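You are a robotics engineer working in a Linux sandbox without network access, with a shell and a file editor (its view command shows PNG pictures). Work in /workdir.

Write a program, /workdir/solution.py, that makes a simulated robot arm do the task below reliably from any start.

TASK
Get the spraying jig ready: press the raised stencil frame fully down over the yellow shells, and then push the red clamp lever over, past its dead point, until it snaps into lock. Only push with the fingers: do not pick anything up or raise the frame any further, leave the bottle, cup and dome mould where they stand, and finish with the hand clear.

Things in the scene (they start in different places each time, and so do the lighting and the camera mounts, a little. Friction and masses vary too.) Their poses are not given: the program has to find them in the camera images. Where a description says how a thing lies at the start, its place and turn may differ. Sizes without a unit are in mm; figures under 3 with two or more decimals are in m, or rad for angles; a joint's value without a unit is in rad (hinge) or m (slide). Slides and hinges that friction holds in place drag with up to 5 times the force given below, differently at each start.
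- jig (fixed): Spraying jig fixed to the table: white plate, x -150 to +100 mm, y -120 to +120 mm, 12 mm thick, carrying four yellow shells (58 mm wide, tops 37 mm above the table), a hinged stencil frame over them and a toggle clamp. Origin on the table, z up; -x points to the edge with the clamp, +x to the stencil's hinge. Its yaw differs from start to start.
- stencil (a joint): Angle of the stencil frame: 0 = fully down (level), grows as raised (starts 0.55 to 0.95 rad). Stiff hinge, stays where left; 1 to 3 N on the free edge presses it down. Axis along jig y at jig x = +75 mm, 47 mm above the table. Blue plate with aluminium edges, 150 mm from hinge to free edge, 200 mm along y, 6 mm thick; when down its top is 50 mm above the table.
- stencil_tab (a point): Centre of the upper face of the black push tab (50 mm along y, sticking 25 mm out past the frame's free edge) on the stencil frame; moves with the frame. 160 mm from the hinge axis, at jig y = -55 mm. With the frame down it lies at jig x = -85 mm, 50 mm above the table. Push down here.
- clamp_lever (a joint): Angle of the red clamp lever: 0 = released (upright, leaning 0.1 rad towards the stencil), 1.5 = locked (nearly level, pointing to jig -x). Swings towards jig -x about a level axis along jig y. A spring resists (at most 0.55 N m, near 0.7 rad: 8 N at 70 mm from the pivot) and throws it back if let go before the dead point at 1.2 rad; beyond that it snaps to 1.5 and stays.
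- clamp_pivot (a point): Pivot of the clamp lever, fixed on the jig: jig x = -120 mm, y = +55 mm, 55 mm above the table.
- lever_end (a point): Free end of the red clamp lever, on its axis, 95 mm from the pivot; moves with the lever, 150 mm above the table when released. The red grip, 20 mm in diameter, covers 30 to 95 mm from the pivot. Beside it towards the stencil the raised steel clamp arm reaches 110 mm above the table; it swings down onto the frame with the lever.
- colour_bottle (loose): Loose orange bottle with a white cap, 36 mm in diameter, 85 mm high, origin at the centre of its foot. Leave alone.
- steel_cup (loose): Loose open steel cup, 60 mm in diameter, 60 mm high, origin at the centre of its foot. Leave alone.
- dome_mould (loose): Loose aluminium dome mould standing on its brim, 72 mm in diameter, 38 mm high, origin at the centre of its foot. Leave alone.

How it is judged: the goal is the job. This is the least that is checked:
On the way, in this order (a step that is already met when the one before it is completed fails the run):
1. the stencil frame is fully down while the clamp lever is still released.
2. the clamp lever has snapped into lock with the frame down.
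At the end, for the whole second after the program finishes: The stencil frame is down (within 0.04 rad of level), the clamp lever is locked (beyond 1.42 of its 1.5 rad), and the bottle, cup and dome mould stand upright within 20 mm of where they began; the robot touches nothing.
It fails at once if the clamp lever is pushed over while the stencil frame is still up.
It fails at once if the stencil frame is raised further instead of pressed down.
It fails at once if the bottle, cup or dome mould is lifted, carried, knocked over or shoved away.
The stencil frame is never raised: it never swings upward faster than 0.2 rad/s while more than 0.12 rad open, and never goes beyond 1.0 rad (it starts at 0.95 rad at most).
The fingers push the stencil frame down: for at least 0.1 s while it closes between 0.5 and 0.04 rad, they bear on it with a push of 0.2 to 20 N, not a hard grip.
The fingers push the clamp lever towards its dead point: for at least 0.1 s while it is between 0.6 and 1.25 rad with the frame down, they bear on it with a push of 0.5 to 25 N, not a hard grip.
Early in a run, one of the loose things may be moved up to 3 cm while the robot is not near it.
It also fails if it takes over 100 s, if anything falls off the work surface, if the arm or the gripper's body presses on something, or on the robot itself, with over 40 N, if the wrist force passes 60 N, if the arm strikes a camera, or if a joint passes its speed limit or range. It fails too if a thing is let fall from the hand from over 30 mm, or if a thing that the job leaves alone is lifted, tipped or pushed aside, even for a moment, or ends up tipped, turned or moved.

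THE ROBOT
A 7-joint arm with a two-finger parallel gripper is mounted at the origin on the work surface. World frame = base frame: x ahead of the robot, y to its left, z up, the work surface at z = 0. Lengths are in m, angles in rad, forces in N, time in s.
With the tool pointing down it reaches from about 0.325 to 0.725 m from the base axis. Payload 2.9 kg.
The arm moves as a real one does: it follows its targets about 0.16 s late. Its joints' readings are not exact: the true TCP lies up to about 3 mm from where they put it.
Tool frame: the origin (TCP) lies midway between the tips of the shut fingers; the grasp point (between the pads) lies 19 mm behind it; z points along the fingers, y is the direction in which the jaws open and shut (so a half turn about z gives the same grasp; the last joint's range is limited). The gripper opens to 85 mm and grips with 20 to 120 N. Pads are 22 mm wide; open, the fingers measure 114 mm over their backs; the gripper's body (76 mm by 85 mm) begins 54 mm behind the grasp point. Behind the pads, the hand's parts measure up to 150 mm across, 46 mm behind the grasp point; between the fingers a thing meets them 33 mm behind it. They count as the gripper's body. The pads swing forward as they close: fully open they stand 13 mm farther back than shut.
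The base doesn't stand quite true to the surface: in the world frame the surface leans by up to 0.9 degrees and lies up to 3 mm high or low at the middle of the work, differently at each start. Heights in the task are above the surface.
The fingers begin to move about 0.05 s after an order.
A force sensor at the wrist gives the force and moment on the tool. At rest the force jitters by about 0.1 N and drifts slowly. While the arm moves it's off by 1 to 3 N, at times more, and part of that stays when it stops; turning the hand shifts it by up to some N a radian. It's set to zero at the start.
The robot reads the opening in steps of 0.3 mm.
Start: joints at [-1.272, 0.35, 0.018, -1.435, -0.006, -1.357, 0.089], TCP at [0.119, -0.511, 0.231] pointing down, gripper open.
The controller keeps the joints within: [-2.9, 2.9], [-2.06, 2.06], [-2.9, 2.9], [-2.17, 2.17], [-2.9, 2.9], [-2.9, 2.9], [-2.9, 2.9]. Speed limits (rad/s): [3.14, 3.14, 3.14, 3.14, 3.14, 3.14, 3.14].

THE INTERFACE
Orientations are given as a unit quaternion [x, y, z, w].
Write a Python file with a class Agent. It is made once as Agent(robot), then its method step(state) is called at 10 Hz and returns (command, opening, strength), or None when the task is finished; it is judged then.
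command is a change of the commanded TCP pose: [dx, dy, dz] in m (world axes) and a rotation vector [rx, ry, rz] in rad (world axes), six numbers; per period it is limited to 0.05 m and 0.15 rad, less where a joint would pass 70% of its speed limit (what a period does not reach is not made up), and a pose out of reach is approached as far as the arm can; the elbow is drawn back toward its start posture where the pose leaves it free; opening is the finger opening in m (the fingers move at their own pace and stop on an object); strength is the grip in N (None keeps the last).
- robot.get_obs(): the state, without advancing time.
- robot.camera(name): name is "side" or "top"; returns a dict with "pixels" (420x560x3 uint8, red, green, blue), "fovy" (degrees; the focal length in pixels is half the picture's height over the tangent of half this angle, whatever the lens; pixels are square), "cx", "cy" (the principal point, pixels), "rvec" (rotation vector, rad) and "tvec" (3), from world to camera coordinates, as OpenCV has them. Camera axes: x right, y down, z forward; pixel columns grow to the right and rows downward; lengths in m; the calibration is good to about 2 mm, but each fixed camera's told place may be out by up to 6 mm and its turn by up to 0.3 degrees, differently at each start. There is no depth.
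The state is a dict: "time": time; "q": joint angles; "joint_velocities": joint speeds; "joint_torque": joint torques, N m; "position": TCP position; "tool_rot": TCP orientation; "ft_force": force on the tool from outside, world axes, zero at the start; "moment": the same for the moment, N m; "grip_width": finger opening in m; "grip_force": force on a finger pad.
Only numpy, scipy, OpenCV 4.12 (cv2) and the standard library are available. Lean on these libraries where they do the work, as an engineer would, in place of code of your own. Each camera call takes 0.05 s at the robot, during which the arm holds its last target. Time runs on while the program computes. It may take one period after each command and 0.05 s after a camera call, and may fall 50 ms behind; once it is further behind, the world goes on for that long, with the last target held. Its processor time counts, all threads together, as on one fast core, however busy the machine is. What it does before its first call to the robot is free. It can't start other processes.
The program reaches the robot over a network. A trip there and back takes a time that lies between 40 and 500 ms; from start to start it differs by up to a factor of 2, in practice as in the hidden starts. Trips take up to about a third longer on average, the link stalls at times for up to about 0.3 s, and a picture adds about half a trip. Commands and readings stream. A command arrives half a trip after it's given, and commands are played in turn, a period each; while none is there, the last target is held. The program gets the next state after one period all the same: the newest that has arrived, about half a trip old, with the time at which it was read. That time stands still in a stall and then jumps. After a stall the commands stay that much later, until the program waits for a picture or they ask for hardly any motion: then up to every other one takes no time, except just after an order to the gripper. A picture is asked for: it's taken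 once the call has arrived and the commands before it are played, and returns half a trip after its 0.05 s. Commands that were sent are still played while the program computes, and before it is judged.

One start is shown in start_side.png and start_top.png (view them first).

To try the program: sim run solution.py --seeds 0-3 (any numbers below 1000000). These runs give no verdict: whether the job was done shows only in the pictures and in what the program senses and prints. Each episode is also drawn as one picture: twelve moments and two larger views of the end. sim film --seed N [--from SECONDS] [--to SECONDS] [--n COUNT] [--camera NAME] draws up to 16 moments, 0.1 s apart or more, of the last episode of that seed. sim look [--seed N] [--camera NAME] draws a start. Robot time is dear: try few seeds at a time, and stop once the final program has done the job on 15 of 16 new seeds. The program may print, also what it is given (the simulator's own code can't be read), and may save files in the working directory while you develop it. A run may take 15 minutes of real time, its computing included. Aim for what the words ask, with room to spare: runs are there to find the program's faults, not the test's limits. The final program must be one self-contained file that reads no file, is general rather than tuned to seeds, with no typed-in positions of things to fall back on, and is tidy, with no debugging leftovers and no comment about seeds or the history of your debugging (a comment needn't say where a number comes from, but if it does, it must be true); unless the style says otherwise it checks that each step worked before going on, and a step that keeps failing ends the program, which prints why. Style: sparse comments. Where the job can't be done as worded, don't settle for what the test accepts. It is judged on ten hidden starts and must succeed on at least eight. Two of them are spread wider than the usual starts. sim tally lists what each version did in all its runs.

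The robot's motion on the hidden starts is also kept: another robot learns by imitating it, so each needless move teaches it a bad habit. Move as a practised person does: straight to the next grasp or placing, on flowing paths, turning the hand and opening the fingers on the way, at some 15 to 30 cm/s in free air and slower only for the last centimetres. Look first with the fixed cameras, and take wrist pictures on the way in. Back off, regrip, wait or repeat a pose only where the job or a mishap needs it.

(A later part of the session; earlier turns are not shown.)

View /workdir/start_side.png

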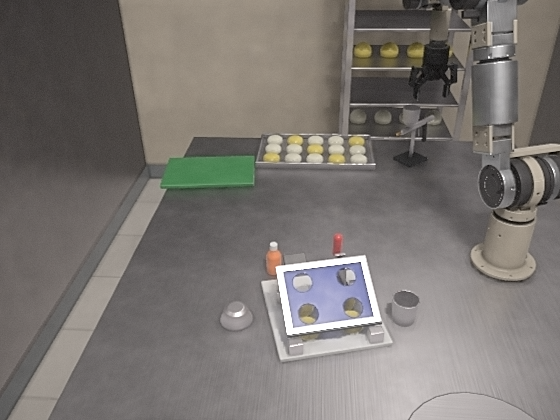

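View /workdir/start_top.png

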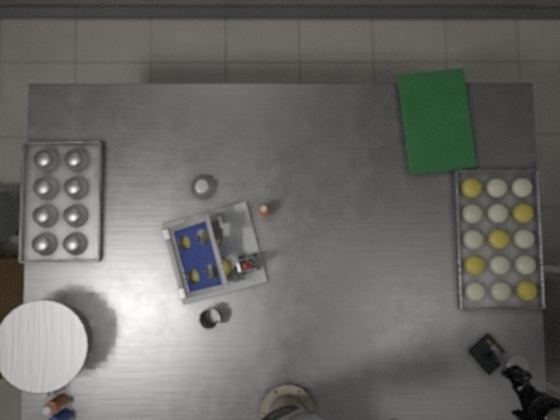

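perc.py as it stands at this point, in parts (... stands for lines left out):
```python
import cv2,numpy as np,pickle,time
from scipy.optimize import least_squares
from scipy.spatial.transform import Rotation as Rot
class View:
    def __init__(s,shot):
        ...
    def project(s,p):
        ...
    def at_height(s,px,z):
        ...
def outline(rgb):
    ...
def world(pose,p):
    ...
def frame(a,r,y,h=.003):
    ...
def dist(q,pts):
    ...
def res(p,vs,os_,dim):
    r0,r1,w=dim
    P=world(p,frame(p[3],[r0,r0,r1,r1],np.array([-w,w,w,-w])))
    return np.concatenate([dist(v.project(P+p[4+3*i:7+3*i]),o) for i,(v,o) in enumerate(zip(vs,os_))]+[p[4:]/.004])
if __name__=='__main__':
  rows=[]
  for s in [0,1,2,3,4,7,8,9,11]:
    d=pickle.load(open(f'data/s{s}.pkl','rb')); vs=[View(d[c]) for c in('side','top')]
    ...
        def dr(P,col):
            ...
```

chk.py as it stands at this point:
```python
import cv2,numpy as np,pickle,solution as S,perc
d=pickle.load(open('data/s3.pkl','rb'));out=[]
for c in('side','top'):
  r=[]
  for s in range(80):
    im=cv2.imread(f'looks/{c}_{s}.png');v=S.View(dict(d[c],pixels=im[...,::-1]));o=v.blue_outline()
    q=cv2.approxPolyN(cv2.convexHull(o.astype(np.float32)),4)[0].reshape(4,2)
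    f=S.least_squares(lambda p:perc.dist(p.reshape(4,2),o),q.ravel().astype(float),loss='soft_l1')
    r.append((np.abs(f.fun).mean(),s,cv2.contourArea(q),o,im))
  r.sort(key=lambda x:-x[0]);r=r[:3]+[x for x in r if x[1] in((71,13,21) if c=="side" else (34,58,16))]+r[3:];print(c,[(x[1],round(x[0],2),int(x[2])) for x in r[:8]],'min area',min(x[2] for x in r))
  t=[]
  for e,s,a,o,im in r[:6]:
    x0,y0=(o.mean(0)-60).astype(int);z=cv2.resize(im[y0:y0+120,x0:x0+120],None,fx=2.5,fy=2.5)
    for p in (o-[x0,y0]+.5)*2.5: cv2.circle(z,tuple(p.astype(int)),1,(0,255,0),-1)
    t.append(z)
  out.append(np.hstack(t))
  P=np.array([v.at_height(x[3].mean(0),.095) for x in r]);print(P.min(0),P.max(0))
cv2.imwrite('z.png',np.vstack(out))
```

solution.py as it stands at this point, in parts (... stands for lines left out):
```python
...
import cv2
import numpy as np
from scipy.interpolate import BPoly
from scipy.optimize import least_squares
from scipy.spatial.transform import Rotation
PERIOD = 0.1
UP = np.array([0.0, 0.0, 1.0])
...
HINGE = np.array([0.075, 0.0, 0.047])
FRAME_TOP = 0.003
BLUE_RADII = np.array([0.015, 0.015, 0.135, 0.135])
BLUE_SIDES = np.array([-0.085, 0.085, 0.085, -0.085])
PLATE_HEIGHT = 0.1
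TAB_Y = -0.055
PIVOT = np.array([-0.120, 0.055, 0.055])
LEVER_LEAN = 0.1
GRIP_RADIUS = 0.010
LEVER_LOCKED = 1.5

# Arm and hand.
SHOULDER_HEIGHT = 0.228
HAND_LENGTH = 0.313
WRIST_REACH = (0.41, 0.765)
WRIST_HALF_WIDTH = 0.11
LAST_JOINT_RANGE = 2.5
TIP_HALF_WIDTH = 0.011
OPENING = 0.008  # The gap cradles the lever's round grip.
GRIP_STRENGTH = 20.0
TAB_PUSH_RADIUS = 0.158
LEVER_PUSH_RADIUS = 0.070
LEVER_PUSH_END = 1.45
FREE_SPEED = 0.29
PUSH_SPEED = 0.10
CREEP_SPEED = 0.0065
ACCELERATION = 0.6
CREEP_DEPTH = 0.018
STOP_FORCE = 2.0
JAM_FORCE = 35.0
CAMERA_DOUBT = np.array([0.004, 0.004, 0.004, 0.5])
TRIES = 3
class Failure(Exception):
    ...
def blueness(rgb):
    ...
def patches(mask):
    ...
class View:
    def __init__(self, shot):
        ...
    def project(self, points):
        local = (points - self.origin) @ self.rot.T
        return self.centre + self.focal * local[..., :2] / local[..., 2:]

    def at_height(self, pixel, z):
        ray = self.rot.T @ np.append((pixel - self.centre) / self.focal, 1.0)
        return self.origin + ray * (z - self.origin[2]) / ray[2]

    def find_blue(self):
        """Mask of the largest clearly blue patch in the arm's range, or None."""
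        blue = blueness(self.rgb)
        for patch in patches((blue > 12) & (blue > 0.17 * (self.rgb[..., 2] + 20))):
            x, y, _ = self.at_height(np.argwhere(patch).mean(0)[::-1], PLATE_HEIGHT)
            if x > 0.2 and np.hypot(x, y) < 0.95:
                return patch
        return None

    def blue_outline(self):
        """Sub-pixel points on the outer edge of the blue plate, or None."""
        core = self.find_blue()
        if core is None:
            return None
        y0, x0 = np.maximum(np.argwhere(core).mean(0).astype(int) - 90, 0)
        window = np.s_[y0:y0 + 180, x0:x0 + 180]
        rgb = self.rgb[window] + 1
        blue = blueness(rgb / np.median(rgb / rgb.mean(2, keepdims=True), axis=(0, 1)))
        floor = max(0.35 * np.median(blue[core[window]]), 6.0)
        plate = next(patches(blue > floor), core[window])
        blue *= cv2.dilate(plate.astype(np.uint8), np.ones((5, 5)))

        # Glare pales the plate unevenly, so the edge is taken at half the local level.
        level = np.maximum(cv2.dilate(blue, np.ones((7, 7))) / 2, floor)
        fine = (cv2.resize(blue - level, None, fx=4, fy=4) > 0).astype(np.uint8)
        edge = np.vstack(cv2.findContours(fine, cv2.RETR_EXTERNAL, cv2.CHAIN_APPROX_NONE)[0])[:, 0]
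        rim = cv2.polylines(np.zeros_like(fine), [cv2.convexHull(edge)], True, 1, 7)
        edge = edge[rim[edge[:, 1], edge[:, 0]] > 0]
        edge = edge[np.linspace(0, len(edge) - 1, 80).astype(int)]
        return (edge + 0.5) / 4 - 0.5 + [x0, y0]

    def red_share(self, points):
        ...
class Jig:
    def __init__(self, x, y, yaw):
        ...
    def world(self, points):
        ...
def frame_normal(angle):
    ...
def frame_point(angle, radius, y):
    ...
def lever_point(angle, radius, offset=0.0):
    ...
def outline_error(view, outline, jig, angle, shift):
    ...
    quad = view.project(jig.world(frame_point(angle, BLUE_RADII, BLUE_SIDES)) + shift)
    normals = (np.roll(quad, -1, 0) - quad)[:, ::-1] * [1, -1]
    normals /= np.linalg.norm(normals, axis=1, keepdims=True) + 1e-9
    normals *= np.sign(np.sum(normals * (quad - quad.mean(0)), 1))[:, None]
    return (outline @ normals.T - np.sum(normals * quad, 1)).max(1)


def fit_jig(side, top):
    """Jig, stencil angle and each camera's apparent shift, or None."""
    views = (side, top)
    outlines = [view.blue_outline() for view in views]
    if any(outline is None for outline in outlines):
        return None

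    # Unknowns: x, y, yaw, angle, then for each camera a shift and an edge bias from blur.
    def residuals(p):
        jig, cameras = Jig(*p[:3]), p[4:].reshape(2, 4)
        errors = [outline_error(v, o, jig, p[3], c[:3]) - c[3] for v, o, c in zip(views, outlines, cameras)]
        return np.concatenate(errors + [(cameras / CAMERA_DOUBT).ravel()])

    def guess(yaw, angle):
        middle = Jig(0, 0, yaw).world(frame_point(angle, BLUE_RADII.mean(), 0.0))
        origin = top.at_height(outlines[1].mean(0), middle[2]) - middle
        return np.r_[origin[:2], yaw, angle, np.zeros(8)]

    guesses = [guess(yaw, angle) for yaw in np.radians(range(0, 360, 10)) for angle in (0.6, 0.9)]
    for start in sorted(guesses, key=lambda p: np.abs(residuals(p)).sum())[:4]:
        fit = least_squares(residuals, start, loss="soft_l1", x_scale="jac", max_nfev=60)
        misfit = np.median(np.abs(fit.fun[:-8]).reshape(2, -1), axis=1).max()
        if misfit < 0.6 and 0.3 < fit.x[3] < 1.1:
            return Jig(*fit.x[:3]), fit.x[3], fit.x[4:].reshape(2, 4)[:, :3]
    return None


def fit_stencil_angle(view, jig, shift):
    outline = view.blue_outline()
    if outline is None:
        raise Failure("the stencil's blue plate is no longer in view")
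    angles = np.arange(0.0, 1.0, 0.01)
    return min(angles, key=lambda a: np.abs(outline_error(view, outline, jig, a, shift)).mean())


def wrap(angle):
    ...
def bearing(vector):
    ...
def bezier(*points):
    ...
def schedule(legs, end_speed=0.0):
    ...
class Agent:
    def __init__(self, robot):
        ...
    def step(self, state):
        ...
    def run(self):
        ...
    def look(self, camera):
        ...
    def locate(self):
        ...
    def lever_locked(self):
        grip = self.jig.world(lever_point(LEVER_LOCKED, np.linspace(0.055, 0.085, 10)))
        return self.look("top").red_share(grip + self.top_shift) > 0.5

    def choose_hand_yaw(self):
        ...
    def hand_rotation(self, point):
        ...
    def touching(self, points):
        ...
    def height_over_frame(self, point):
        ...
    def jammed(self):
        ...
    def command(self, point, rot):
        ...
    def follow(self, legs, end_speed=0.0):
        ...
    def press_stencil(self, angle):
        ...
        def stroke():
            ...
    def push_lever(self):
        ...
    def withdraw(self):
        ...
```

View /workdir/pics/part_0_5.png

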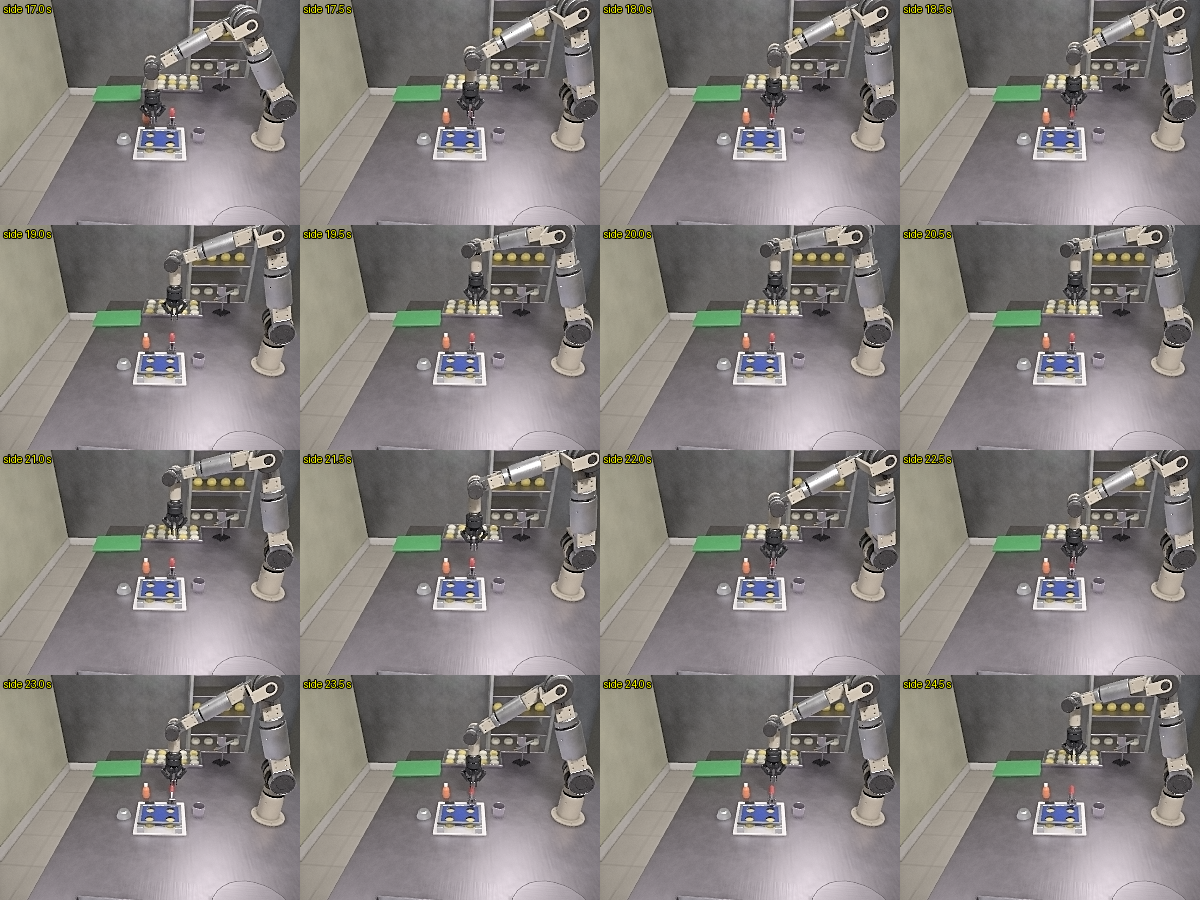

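```bash
cd /workdir; sim run solution.py --seeds 1000-1007
cat > ends.py <<'E'
import sys,glob,cv2,numpy as np
t=[]
for s in range(int(sys.argv[1]),int(sys.argv[2])+1):
    im=cv2.imread(glob.glob(f'pics/film_*_{s}.png')[-1])
    a=cv2.resize(im[70:210,70:250],(360,280),interpolation=cv2.INTER_CUBIC)
    t.append(np.hstack([a,im[675+90:675+370,130:450],im[675+140:675+420,740:1060]]))
cv2.imwrite('z.png',np.vstack([np.hstack(t[i:i+2]) for i in range(0,len(t),2)]))
E
python3 ends.py 1000 1007
```

View /workdir/z.png

```text
seed 1000: ran (4.51 s)
  peaks (forces smoothed over 0.04 s; joint_speed as a share of its limit): {'wrist_N': 0.01, 'joint_speed': 0.0}
  printed:
    Stopped: the stencil's blue plate was not found in the pictures
seed 1001: ran (13.61 s, 0.07 s of it while the program computed)
  peaks (forces smoothed over 0.04 s; joint_speed as a share of its limit): {'wrist_N': 28.41, 'joint_speed': 0.25}
  printed:
    Stencil down, clamp locked.
seed 1002: ran (12.89 s, 0.05 s of it while the program computed)
  peaks (forces smoothed over 0.04 s; joint_speed as a share of its limit): {'wrist_N': 22.31, 'joint_speed': 0.24}
  printed:
    Stencil down, clamp locked.
seed 1003: ran (14.29 s)
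  peaks (forces smoothed over 0.04 s; joint_speed as a share of its limit): {'wrist_N': 29.01, 'joint_speed': 0.18}
  printed:
    Stencil down, clamp locked.
seed 1004: ran (14.03 s)
  peaks (forces smoothed over 0.04 s; joint_speed as a share of its limit): {'wrist_N': 27.68, 'joint_speed': 0.27}
  printed:
    Stencil down, clamp locked.
seed 1005: ran (14.12 s)
  peaks (forces smoothed over 0.04 s; joint_speed as a share of its limit): {'wrist_N': 20.33, 'joint_speed': 0.27}
  printed:
    Stencil down, clamp locked.
seed 1006: ran (13.52 s)
  peaks (forces smoothed over 0.04 s; joint_speed as a share of its limit): {'wrist_N': 21.7, 'joint_speed': 0.26}
  printed:
    Stencil down, clamp locked.
seed 1007: ran (14.09 s, 0.05 s of it while the program computed)
  peaks (forces smoothed over 0.04 s; joint_speed as a share of its limit): {'wrist_N': 24.25, 'joint_speed': 0.27}
  printed:
    Stencil down, clamp locked.
seed 1001 drawn, picture: /workdir/pics/film_25_1001.png
seed 1002 drawn, picture: /workdir/pics/film_25_1002.png
seed 1003 drawn, picture: /workdir/pics/film_25_1003.png
seed 1004 drawn, picture: /workdir/pics/film_25_1004.png
seed 1005 drawn, picture: /workdir/pics/film_25_1005.png
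seed 1006 drawn, picture: /workdir/pics/film_25_1006.png
seed 1007 drawn, picture: /workdir/pics/film_25_1007.png
8 run
Traceback (most recent call last):
  File "/workdir/ends.py", line 4, in <module>
    im=cv2.imread(glob.glob(f'pics/film_*_{s}.png')[-1])
                  ~~~~~~~~~~~~~~~~~~~~~~~~~~~~~~~~~^^^^
IndexError: list index out of range
```

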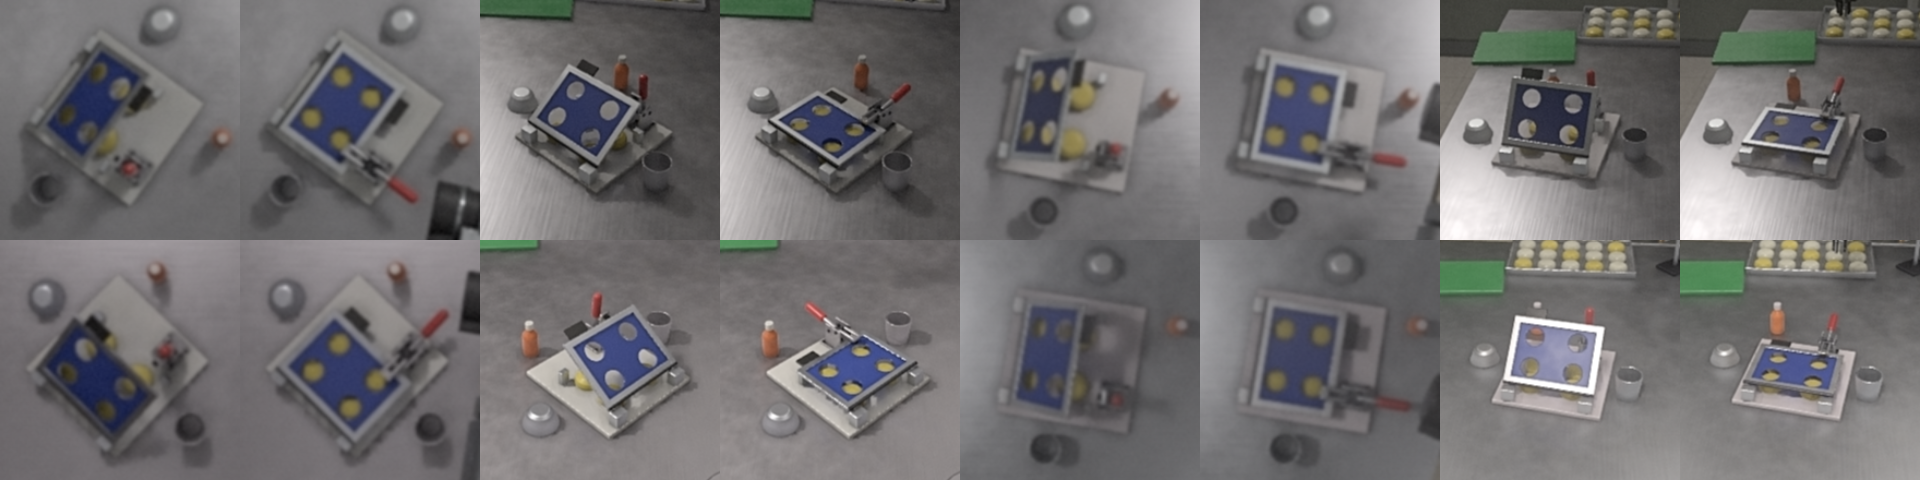

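```bash
cd /workdir; for c in side top; do f=$(sim look --seed 1000 --camera $c | awk '{print $2}'); mv $f looks/${c}_1000.png; done
python3 -c "
import cv2,numpy as np,pickle,solution as S
d=pickle.load(open('data/s3.pkl','rb'));t=[]
for c in('side','top'):
    im=cv2.imread(f'looks/{c}_1000.png');o=S.View(dict(d[c],pixels=im[...,::-1])).blue_outline();z=cv2.resize(im,None,fx=1.8,fy=1.8);print(o is None)
    if o is not None:
        for p in o*1.8: cv2.circle(z,tuple(p.astype(int)),1,(0,255,0),-1)
    t.append(z)
cv2.imwrite('z.png',np.hstack(t))"
```

View /workdir/z.png

```text
True
False
```

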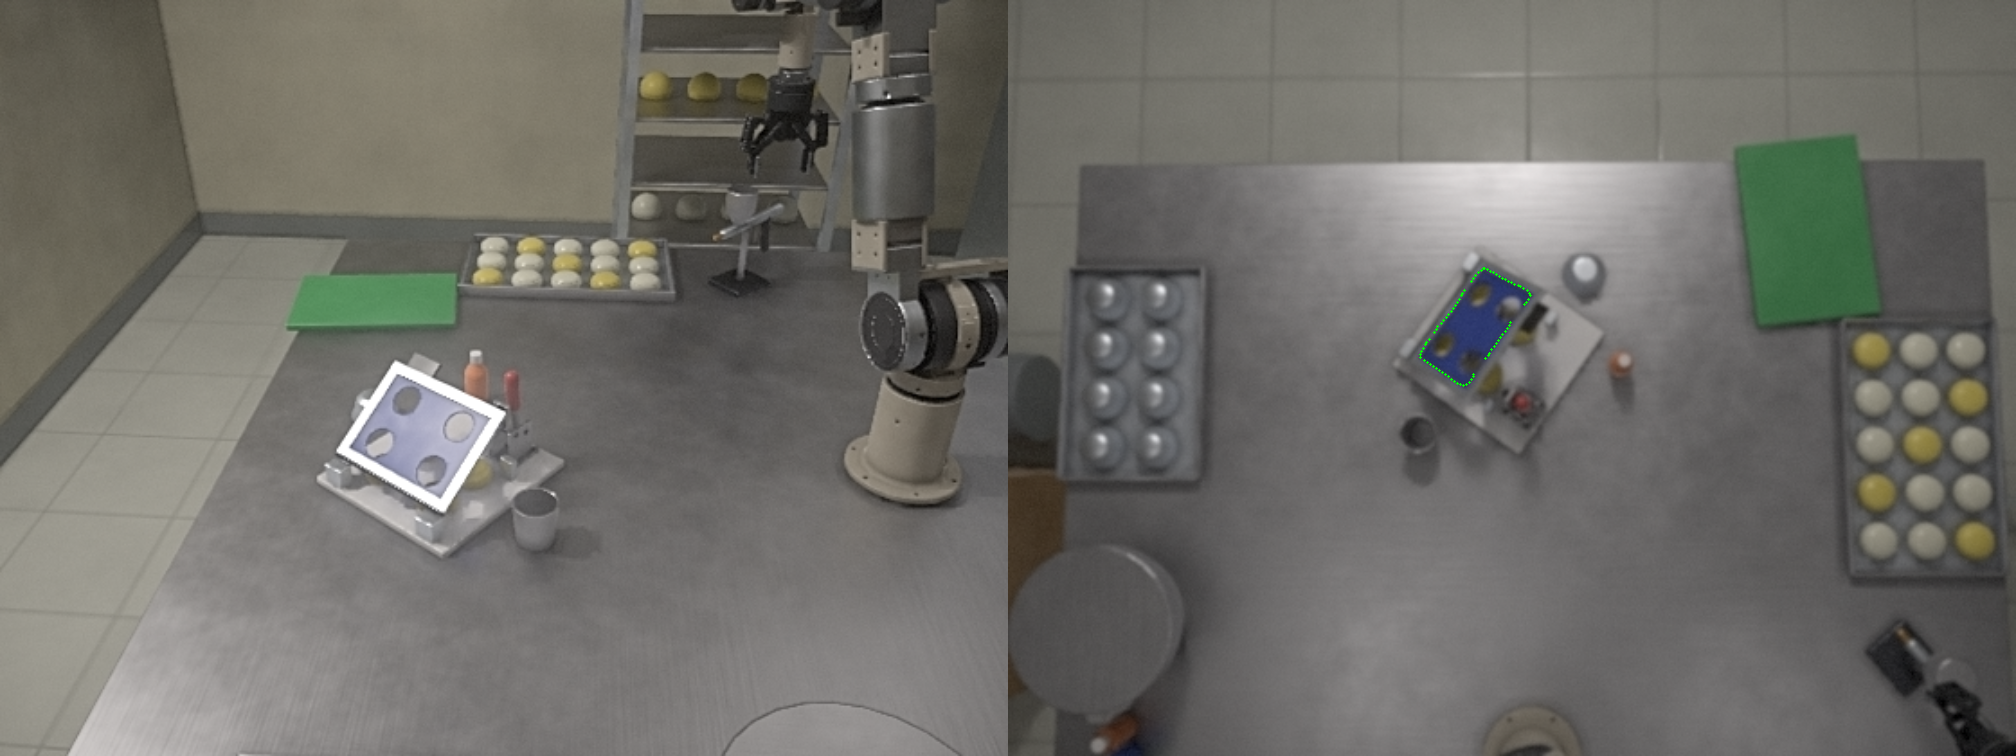

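```bash
cd /workdir; python3 - <<'E'
s=open('solution.py').read()
a=s.index("    def find_blue"); b=s.index("    def blue_outline")
s=s[:a]+'''    def find_blue(self):
        """Mask of the bluest large patch in the arm's range, or None."""
        blue = blueness(self.rgb)
        for saturation in (0.17, 0.13, 0.10, 0.07):
            for patch in patches((blue > 12) & (blue > saturation * (self.rgb[..., 2] + 20))):
                x, y, _ = self.at_height(np.argwhere(patch).mean(0)[::-1], PLATE_HEIGHT)
                if x > 0.2 and np.hypot(x, y) < 0.95:
                    return patch
        return None

'''+s[b:]
a=s.index("def fit_jig"); b=s.index("def fit_stencil_angle")
s=s[:a]+'''def fit_plate(outlines):
    """Yields (jig, stencil angle, {view: apparent shift}) for each good fit to {view: outline}."""
    # Unknowns: x, y, yaw, angle, then for each camera a shift and an edge bias from blur.
    def residuals(p):
        jig, cameras = Jig(*p[:3]), p[4:].reshape(-1, 4)
        errors = [outline_error(view, outline, jig, p[3], c[:3]) - c[3]
                  for (view, outline), c in zip(outlines.items(), cameras)]
        return np.concatenate(errors + [(cameras / CAMERA_DOUBT).ravel()])

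    def guess(yaw, angle):
        middle = Jig(0, 0, yaw).world(frame_point(angle, BLUE_RADII.mean(), 0.0))
        seen = np.mean([view.at_height(outline.mean(0), middle[2]) for view, outline in outlines.items()], 0)
        return np.r_[(seen - middle)[:2], yaw, angle, np.zeros(4 * count)]

    count = len(outlines)
    guesses = [guess(yaw, angle) for yaw in np.radians(range(0, 360, 10)) for angle in (0.6, 0.9)]
    for start in sorted(guesses, key=lambda p: np.abs(residuals(p)).sum())[:6]:
        fit = least_squares(residuals, start, loss="soft_l1", x_scale="jac", max_nfev=60)
        misfit = np.median(np.abs(fit.fun[:-4 * count]).reshape(count, -1), axis=1).max()
        if misfit < 0.6 and 0.3 < fit.x[3] < 1.1:
            yield Jig(*fit.x[:3]), fit.x[3], dict(zip(outlines, fit.x[4:].reshape(-1, 4)[:, :3]))


def fit_jig(side, top):
    """Jig, stencil angle and the two shifts, or None; a fit to one view must also match the lever."""
    outlines = {view: view.blue_outline() for view in (side, top)}
    for views in ((side, top), (top,), (side,)):
        if any(outlines[view] is None for view in views):
            continue
        for jig, angle, shifts in fit_plate({view: outlines[view] for view in views}):
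            side_shift, top_shift = shifts.get(side, 0.0), shifts.get(top, 0.0)
            grip = jig.world(lever_point(0.0, GRIP_SAMPLES))
            if len(views) == 2 or top.red_share(grip + top_shift) > 0.5:
                return jig, angle, (side_shift, top_shift)
    return None


'''+s[b:]
s=s.replace("np.linspace(0.055, 0.085, 10)","GRIP_SAMPLES").replace("LEVER_LOCKED = 1.5","GRIP_SAMPLES = np.linspace(0.055, 0.085, 10)\nLEVER_LOCKED = 1.5")
open('solution.py','w').write(s)
E
for s in $(seq 80 219); do for c in side top; do f=$(sim look --seed $s --camera $c | awk '{print $2}'); mv $f looks/${c}_$s.png; done; done
sed -i 's/for s in range(80)/for s in list(range(220))+[1000]/; s/(71,13,21)/(71,13,1000)/' chk.py; python3 chk.py
cat > single.py <<'E'
import pickle,time,solution as S,numpy as np
for s in [0,1,2,3,4,7,8,9,11]:
    d=pickle.load(open(f'data/s{s}.pkl','rb'));out=[]
    for off in(None,0,1):
        v=[S.View(d['side']),S.View(d['top'])]
        if off is not None: v[off].blue_outline=lambda:None
        f=S.fit_jig(*v); out.append(f and np.r_[f[0].world(S.PIVOT)[:2]*1e3,f[0].yaw*57,f[1]*57])
    print(s,out[0].round(1),[None if o is None else (o-out[0]).round(1) for o in out[1:]])
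E
python3 single.py
```

View /workdir/z.png

```text
side [(214, np.float64(0.37), 5127), (209, np.float64(0.31), 3161), (7, np.float64(0.28), 2660), (13, np.float64(0.19), 3586), (1000, np.float64(0.15), 2990), (71, np.float64(0.14), 3528), (200, np.float64(0.26), 2707), (136, np.float64(0.26), 3908)] min area 2230.829363602563
[ 0.41400841 -0.18064775  0.095     ] [0.69621302 0.26356965 0.095     ]
top [(172, np.float64(0.24), 1609), (124, np.float64(0.24), 1637), (75, np.float64(0.23), 1833), (58, np.float64(0.2), 1403), (16, np.float64(0.2), 1632), (34, np.float64(0.19), 1597), (82, np.float64(0.23), 1591), (214, np.float64(0.23), 2424)] min area 1309.034145356156
[ 0.37135003 -0.10213856  0.095     ] [0.68158666 0.30171078 0.095     ]
0 [ 466.9 -105.6   40.8   51.4] [array([ 3.3, -1.4, -0. ,  0.3]), array([-3.6,  5.3, -0. , -0.7])]
1 [512.3  78.  109.   35. ] [array([-2.6,  1.5, -0.4,  0.3]), array([ 2.6, -4.7,  0.4, -1.1])]
2 [576.5  17.   70.   54. ] [array([-0.6, -3.1,  0.2,  0.4]), array([ 0.9,  6.3, -0.1, -1.9])]
3 [ 471.3 -221.8  103.2   38.9] [array([ 1.6, -1.4,  0.4,  0.2]), array([-2. ,  4.8, -0.5,  0.3])]
4 [572.1 -10.9  96.7  54.8] [array([-4. , -1.4, -0.7,  0.3]), array([ 4.4,  3.8,  0.9, -3.8])]
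7 [524. -32.  47.  54.] [array([-2.7, -1.5,  0.1,  0.6]), array([ 3.5,  0.6,  0.1, -1.2])]
8 [568.3 119.5  96.   38.8] [array([ 1.8,  0.4, -0.2,  0.2]), array([-1. , -2.1,  0.3, -2.8])]
9 [634.  -97.1 116.9  39.1] [array([ 1.1, -3.2, -0.3,  0.6]), None]
11 [472.6 100.   66.9  48.1] [array([-5.7, -2.4,  0.4,  0.2]), array([ 6.7,  2.9, -0.1, -1.5])]
```

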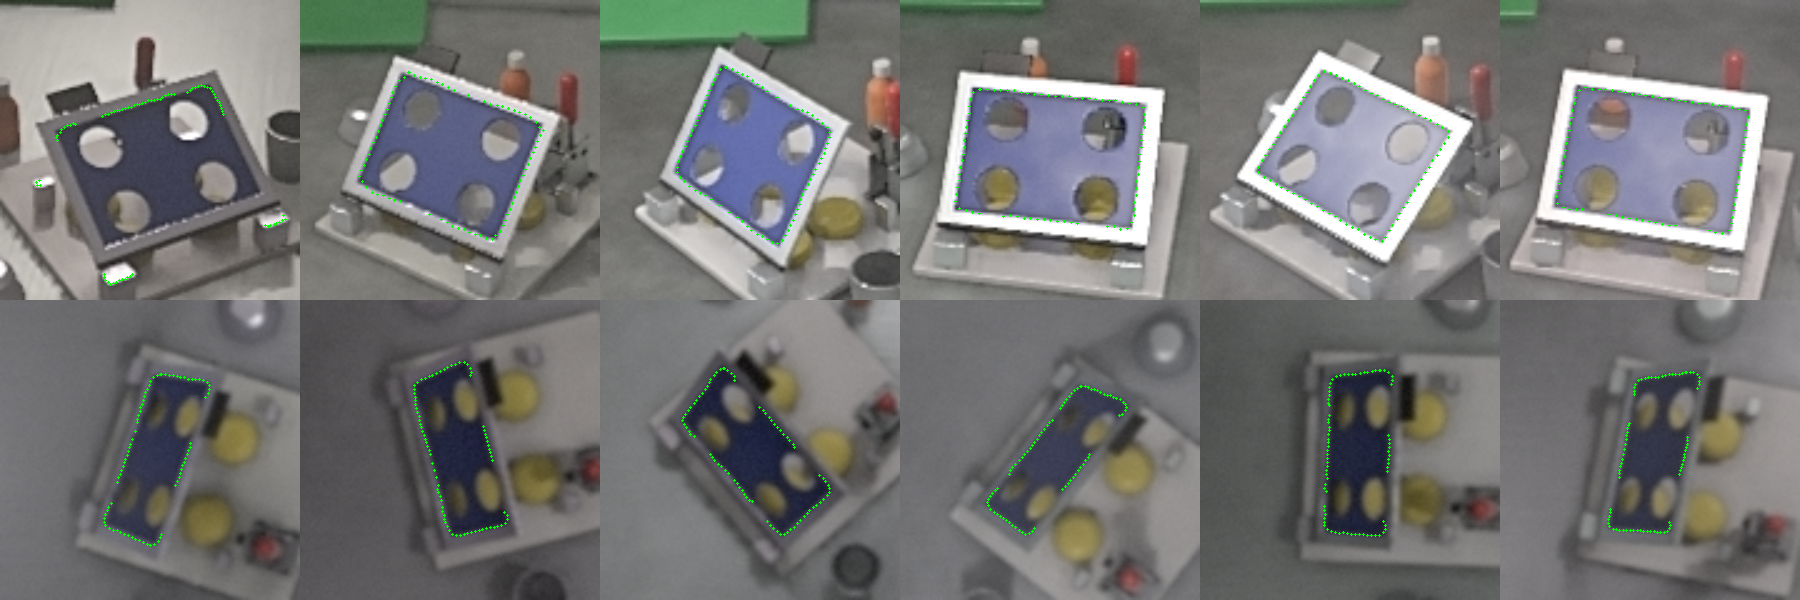

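```bash
cd /workdir; python3 - <<'E'
s=open('solution.py').read()
s=s.replace("plate = next(patches(blue > floor), core[window])","plate = next(patches((blue > floor) & (rgb.min(2) < 215) & (blue > 0.06 * rgb[..., 2])), core[window])")
open('solution.py','w').write(s)
E
sed -i 's/(71,13,1000)/(71,214,1000)/' chk.py; python3 chk.py; python3 - <<'E'
import cv2,numpy as np,pickle,solution as S
d=pickle.load(open('data/s3.pkl','rb'))
S.CAMERA_DOUBT=np.array([.02,.02,.02,.5]);r=[]
for s in list(range(220))+[1000]:
    v=[S.View(dict(d[c],pixels=cv2.imread(f'looks/{c}_{s}.png')[...,::-1])) for c in('side','top')]
    f=S.fit_jig(*v)
    if not f or np.isscalar(f[2][0]) or np.isscalar(f[2][1]): print('not two-view',s,f);continue
    r.append((s,f[0].yaw,f[1],v[1].red_share(f[0].world(S.lever_point(0,S.GRIP_SAMPLES))+f[2][1]),v[1].red_share(f[0].world(S.lever_point(1.5,S.GRIP_SAMPLES))+f[2][1])))
r=np.array(r);print(len(r),r.min(0),r.max(0),(r[:,3]<.6).sum())
E
```

View /workdir/z.png

```text
side [(209, np.float64(0.31), 3161), (7, np.float64(0.28), 2660), (200, np.float64(0.26), 2707), (214, np.float64(0.24), 3441), (1000, np.float64(0.15), 2990), (71, np.float64(0.14), 3528), (136, np.float64(0.26), 3908), (151, np.float64(0.25), 3081)] min area 2230.829363602563
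[ 0.41400841 -0.18064775  0.095     ] [0.69621302 0.26356965 0.095     ]
top [(172, np.float64(0.24), 1609), (124, np.float64(0.24), 1637), (75, np.float64(0.23), 1833), (58, np.float64(0.2), 1403), (16, np.float64(0.2), 1632), (34, np.float64(0.19), 1597), (82, np.float64(0.23), 1591), (214, np.float64(0.23), 2424)] min area 1309.034145356156
[ 0.37135003 -0.10213856  0.095     ] [0.68158666 0.30171078 0.095     ]
not two-view 143 (<solution.Jig object at 0x7f751e483a10>, np.float64(0.8473982967877147), (0.0, array([3.65502068e-09, 1.48540407e-17, 1.42049676e-02])))
220 [0.         0.72822738 0.56718008 1.         0.        ] [1.00000000e+03 2.41752102e+00 9.91642833e-01 1.00000000e+00
 0.00000000e+00] 0
```

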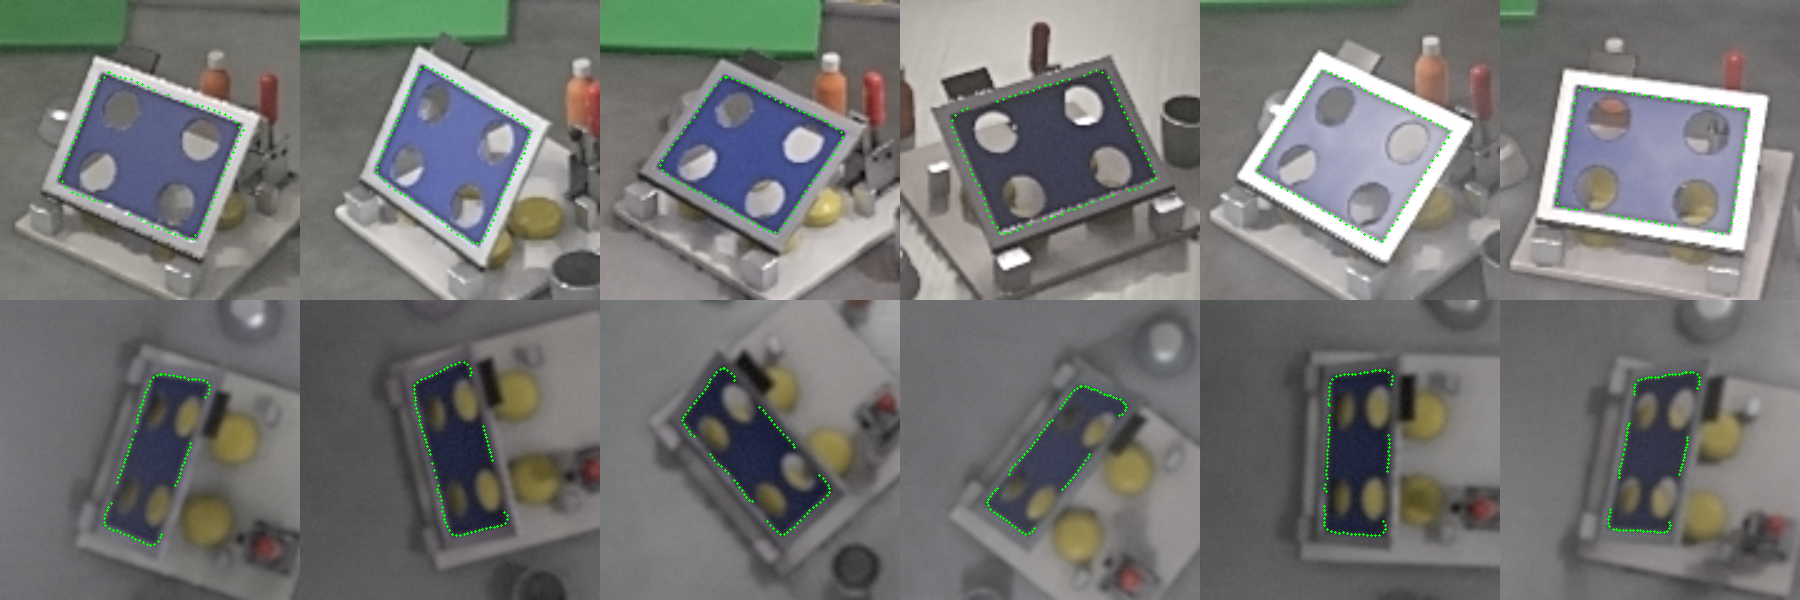

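```bash
cd /workdir; sim run solution.py --seeds 1000 | egrep -v "printed:"; sim run solution.py --seeds 2000-2007 | egrep -v "printed:|drawn"; python3 ends.py 2000 2007
```

View /workdir/z.png

```text
seed 1000: ran (12.51 s)
  peaks (forces smoothed over 0.04 s; joint_speed as a share of its limit): {'wrist_N': 18.43, 'joint_speed': 0.33}
    Stencil down, clamp locked.
seed 1000 drawn, picture: /workdir/pics/film_26_1000.png
1 run
seed 2000: ran (13.52 s, 0.11 s of it while the program computed)
  peaks (forces smoothed over 0.04 s; joint_speed as a share of its limit): {'wrist_N': 22.64, 'joint_speed': 0.25}
    Stencil down, clamp locked.
seed 2001: ran (13.76 s, 0.1 s of it while the program computed)
  peaks (forces smoothed over 0.04 s; joint_speed as a share of its limit): {'wrist_N': 30.62, 'joint_speed': 0.16}
    Stencil down, clamp locked.
seed 2002: ran (13.52 s, 0.16 s of it while the program computed)
  peaks (forces smoothed over 0.04 s; joint_speed as a share of its limit): {'wrist_N': 22.87, 'joint_speed': 0.26}
    Stencil down, clamp locked.
seed 2003: ran (15.16 s, 0.1 s of it while the program computed)
  peaks (forces smoothed over 0.04 s; joint_speed as a share of its limit): {'wrist_N': 23.52, 'joint_speed': 0.27}
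    Stencil down, clamp locked.
seed 2004: ran (14.24 s)
  peaks (forces smoothed over 0.04 s; joint_speed as a share of its limit): {'wrist_N': 33.67, 'joint_speed': 0.28}
    Stencil down, clamp locked.
seed 2005: ran (13.82 s, 0.13 s of it while the program computed)
  peaks (forces smoothed over 0.04 s; joint_speed as a share of its limit): {'wrist_N': 23.88, 'joint_speed': 0.24}
    Stencil down, clamp locked.
seed 2006: ran (14.19 s, 0.07 s of it while the program computed)
  peaks (forces smoothed over 0.04 s; joint_speed as a share of its limit): {'wrist_N': 23.52, 'joint_speed': 0.23}
    Stencil down, clamp locked.
seed 2007: ran (13.47 s, 0.11 s of it while the program computed)
  peaks (forces smoothed over 0.04 s; joint_speed as a share of its limit): {'wrist_N': 23.23, 'joint_speed': 0.19}
    Stencil down, clamp locked.
8 run
```

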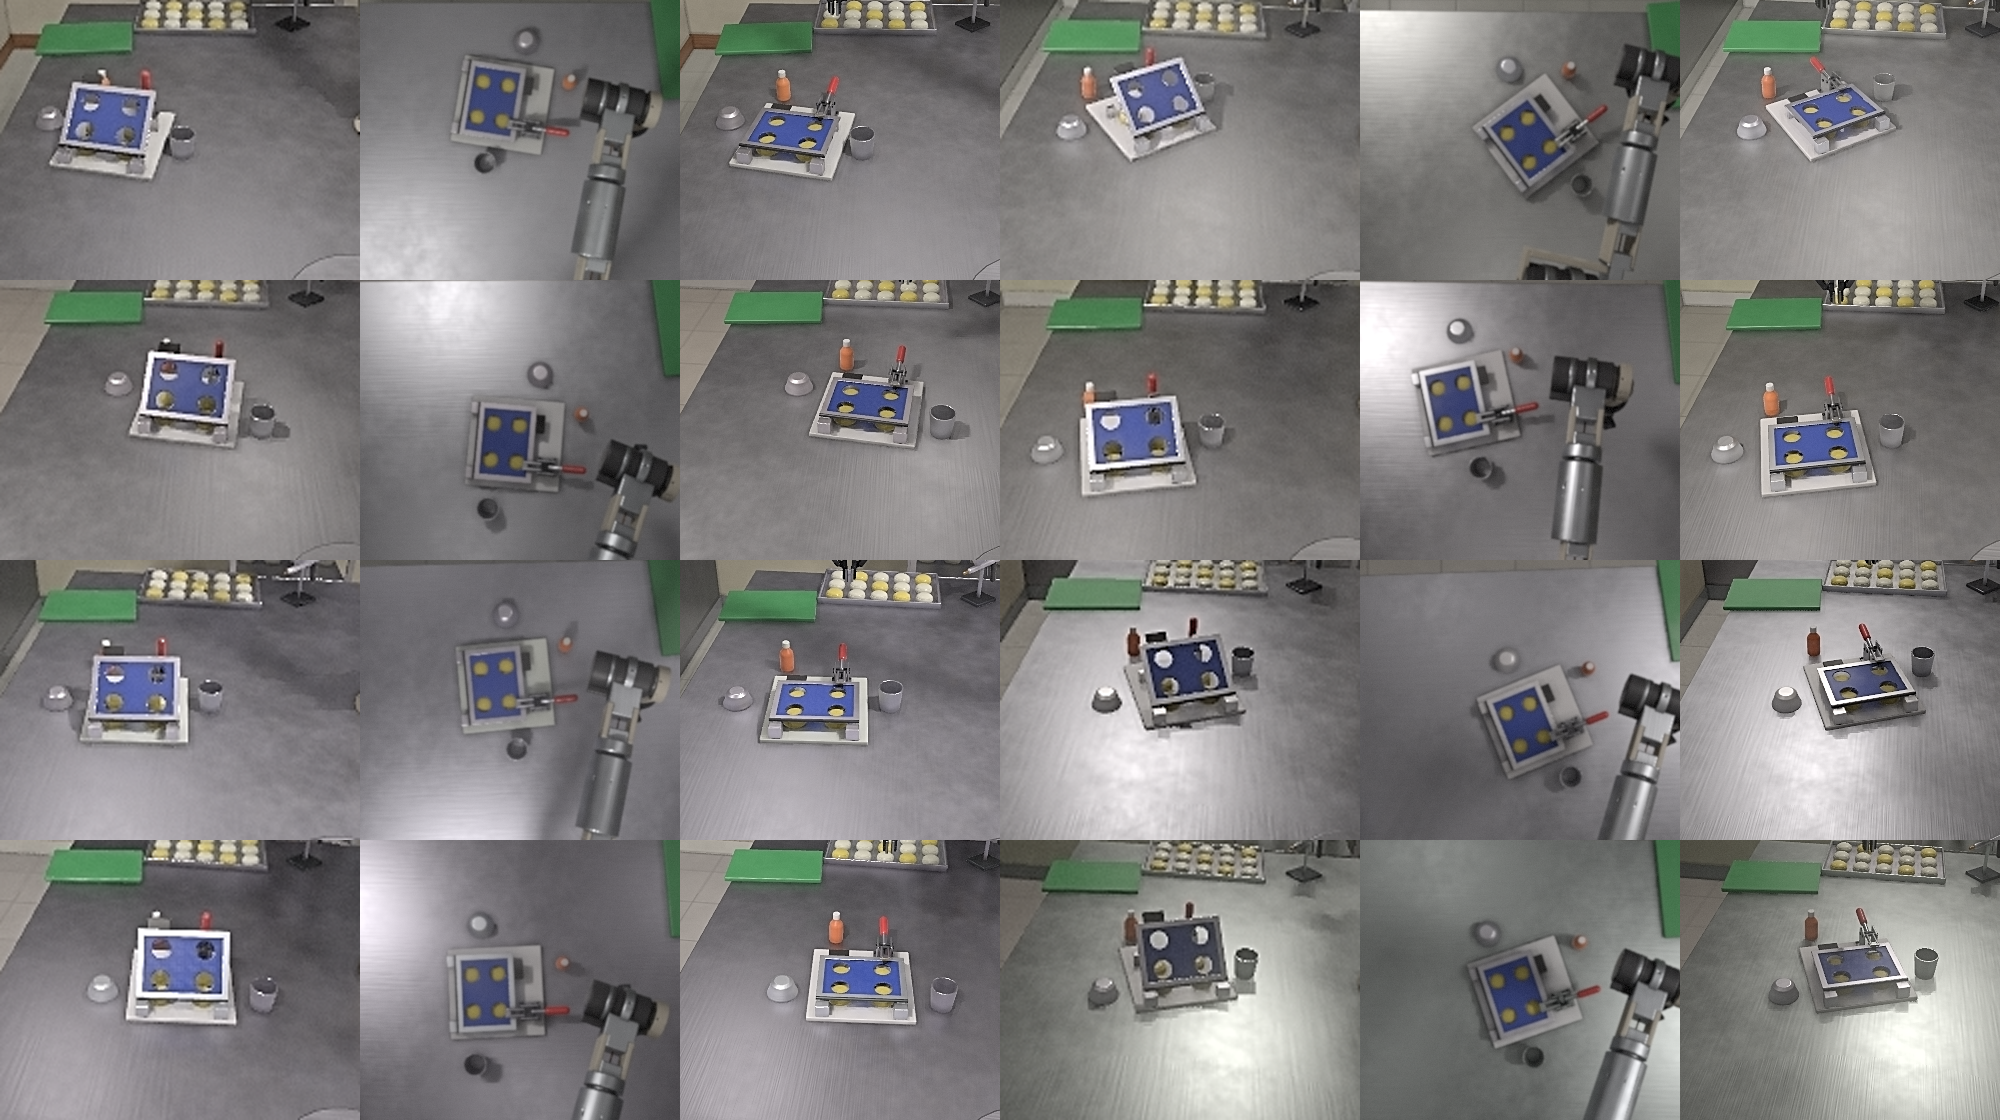

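```bash
cd /workdir; sim run solution.py --seeds 2008-2015 | egrep -v "printed:|drawn"; python3 ends.py 2008 2015; sim tally
```

View /workdir/z.png

```text
seed 2008: ran (14.74 s, 0.11 s of it while the program computed)
  peaks (forces smoothed over 0.04 s; joint_speed as a share of its limit): {'wrist_N': 35.43, 'joint_speed': 0.36}
    Stencil down, clamp locked.
seed 2009: ran (13.9 s, 0.07 s of it while the program computed)
  peaks (forces smoothed over 0.04 s; joint_speed as a share of its limit): {'wrist_N': 33.55, 'joint_speed': 0.27}
    Stencil down, clamp locked.
seed 2010: ran (14.91 s)
  peaks (forces smoothed over 0.04 s; joint_speed as a share of its limit): {'wrist_N': 23.23, 'joint_speed': 0.27}
    Stencil down, clamp locked.
seed 2011: ran (14.44 s)
  peaks (forces smoothed over 0.04 s; joint_speed as a share of its limit): {'wrist_N': 28.14, 'joint_speed': 0.32}
    Stencil down, clamp locked.
seed 2012: ran (12.92 s)
  peaks (forces smoothed over 0.04 s; joint_speed as a share of its limit): {'wrist_N': 27.04, 'joint_speed': 0.3}
    Stencil down, clamp locked.
seed 2013: ran (12.92 s)
  peaks (forces smoothed over 0.04 s; joint_speed as a share of its limit): {'wrist_N': 21.06, 'joint_speed': 0.23}
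    Stencil down, clamp locked.
seed 2014: ran (13.95 s)
  peaks (forces smoothed over 0.04 s; joint_speed as a share of its limit): {'wrist_N': 27.21, 'joint_speed': 0.36}
    Stencil down, clamp locked.
seed 2015: ran (13.51 s)
  peaks (forces smoothed over 0.04 s; joint_speed as a share of its limit): {'wrist_N': 25.08, 'joint_speed': 0.17}
    Stencil down, clamp locked.
8 run
version 1, capture.py: 9 runs, on seeds 0-4,7-9,11; peak wrist force 0 N, highest fall 0 mm, largest shift of a thing to be left alone 0 mm
version 2, dev.py: 1 runs, on seeds 1; peak wrist force 18 N, highest fall 0 mm, largest shift of a thing to be left alone 0 mm
version 3, dev.py: 2 runs, on seeds 2-3; peak wrist force 23 N, highest fall 0 mm, largest shift of a thing to be left alone 0 mm
version 4, dev.py: 4 runs, on seeds 28,34,61,71; peak wrist force 22 N, highest fall 0 mm, largest shift of a thing to be left alone 0 mm
version 5, fault.py: 1 runs, on seeds 5; peak wrist force 32 N, highest fall 0 mm, largest shift of a thing to be left alone 0 mm
version 6, solution.py: 8 runs, on seeds 1000-1007; peak wrist force 29 N, highest fall 0 mm, largest shift of a thing to be left alone 0 mm
version 7, solution.py as it stands: 17 runs, on seeds 1000,2000-2015; peak wrist force 35 N, highest fall 0 mm, largest shift of a thing to be left alone 0 mm
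```

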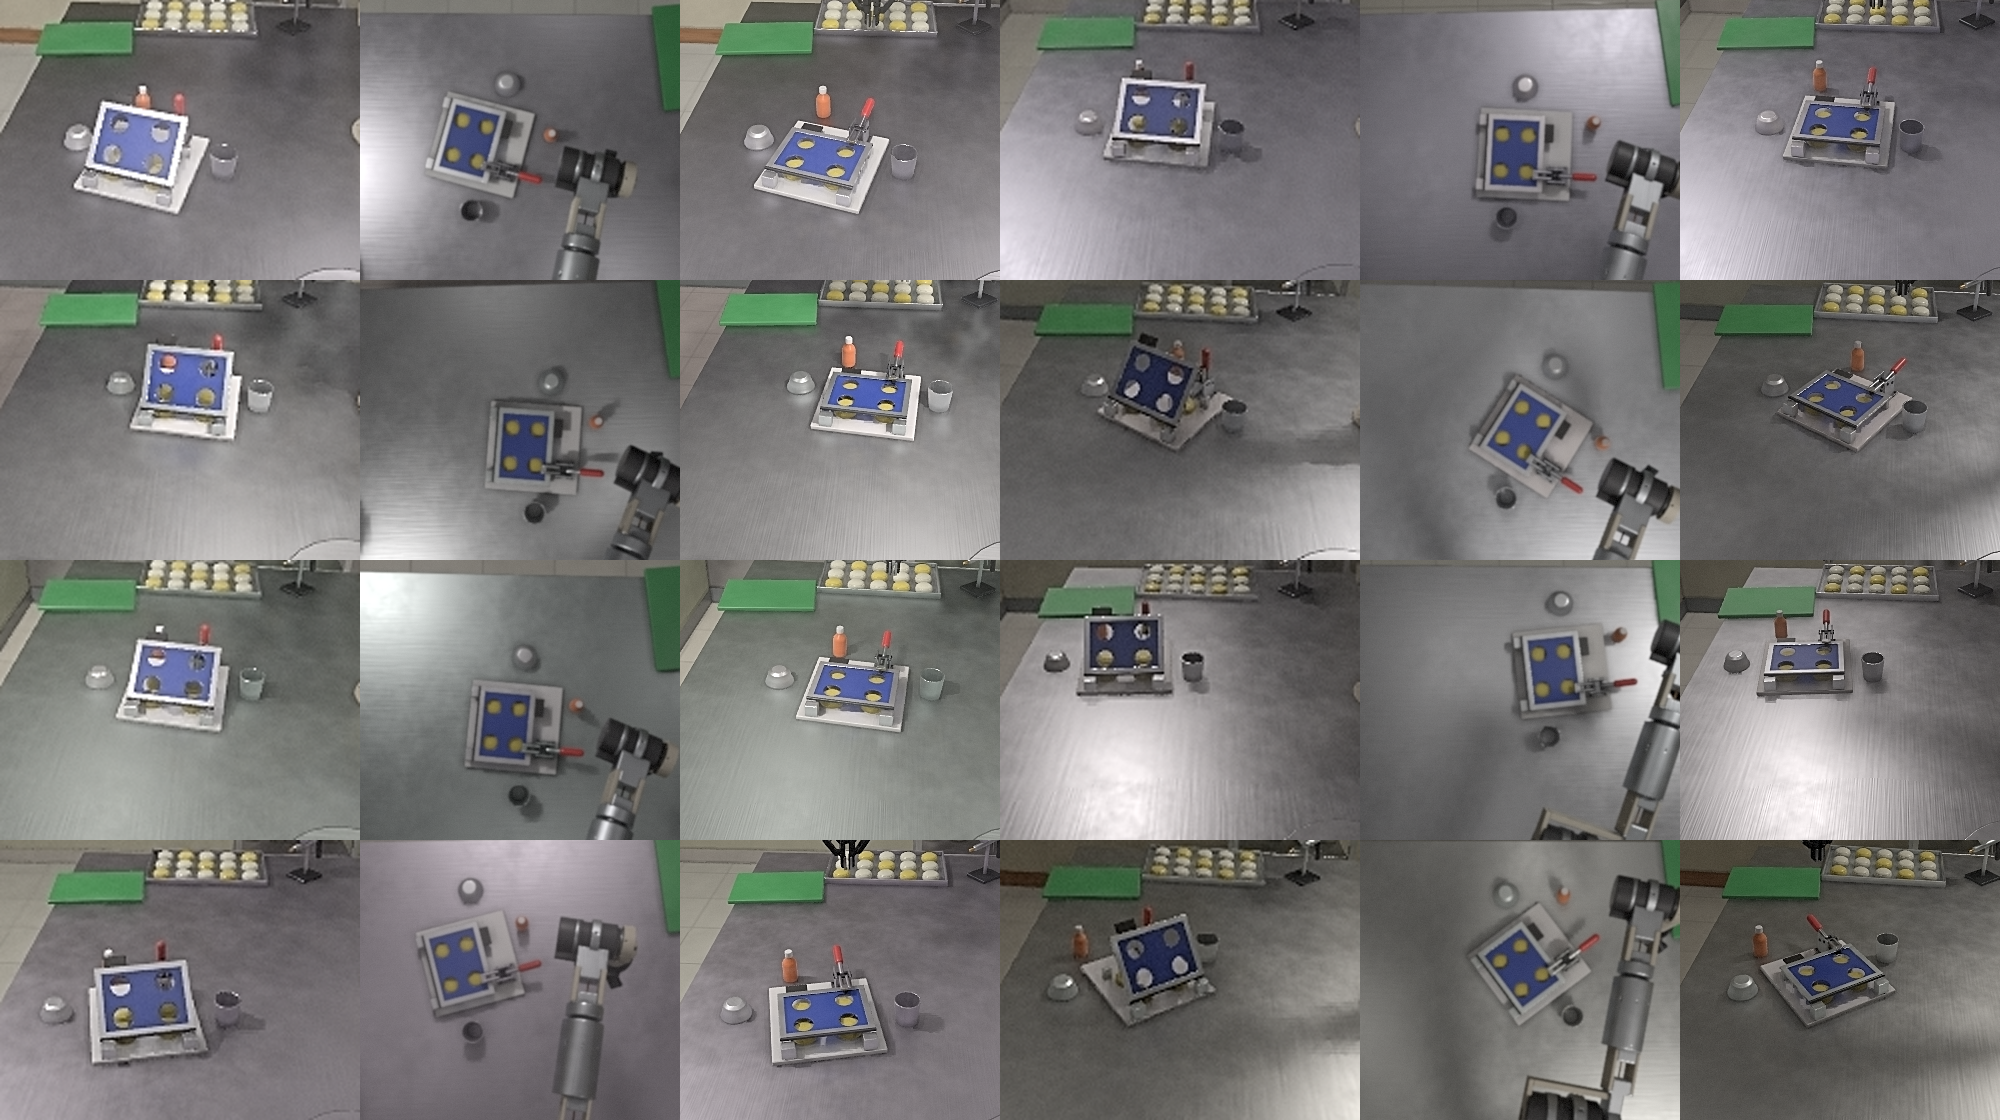

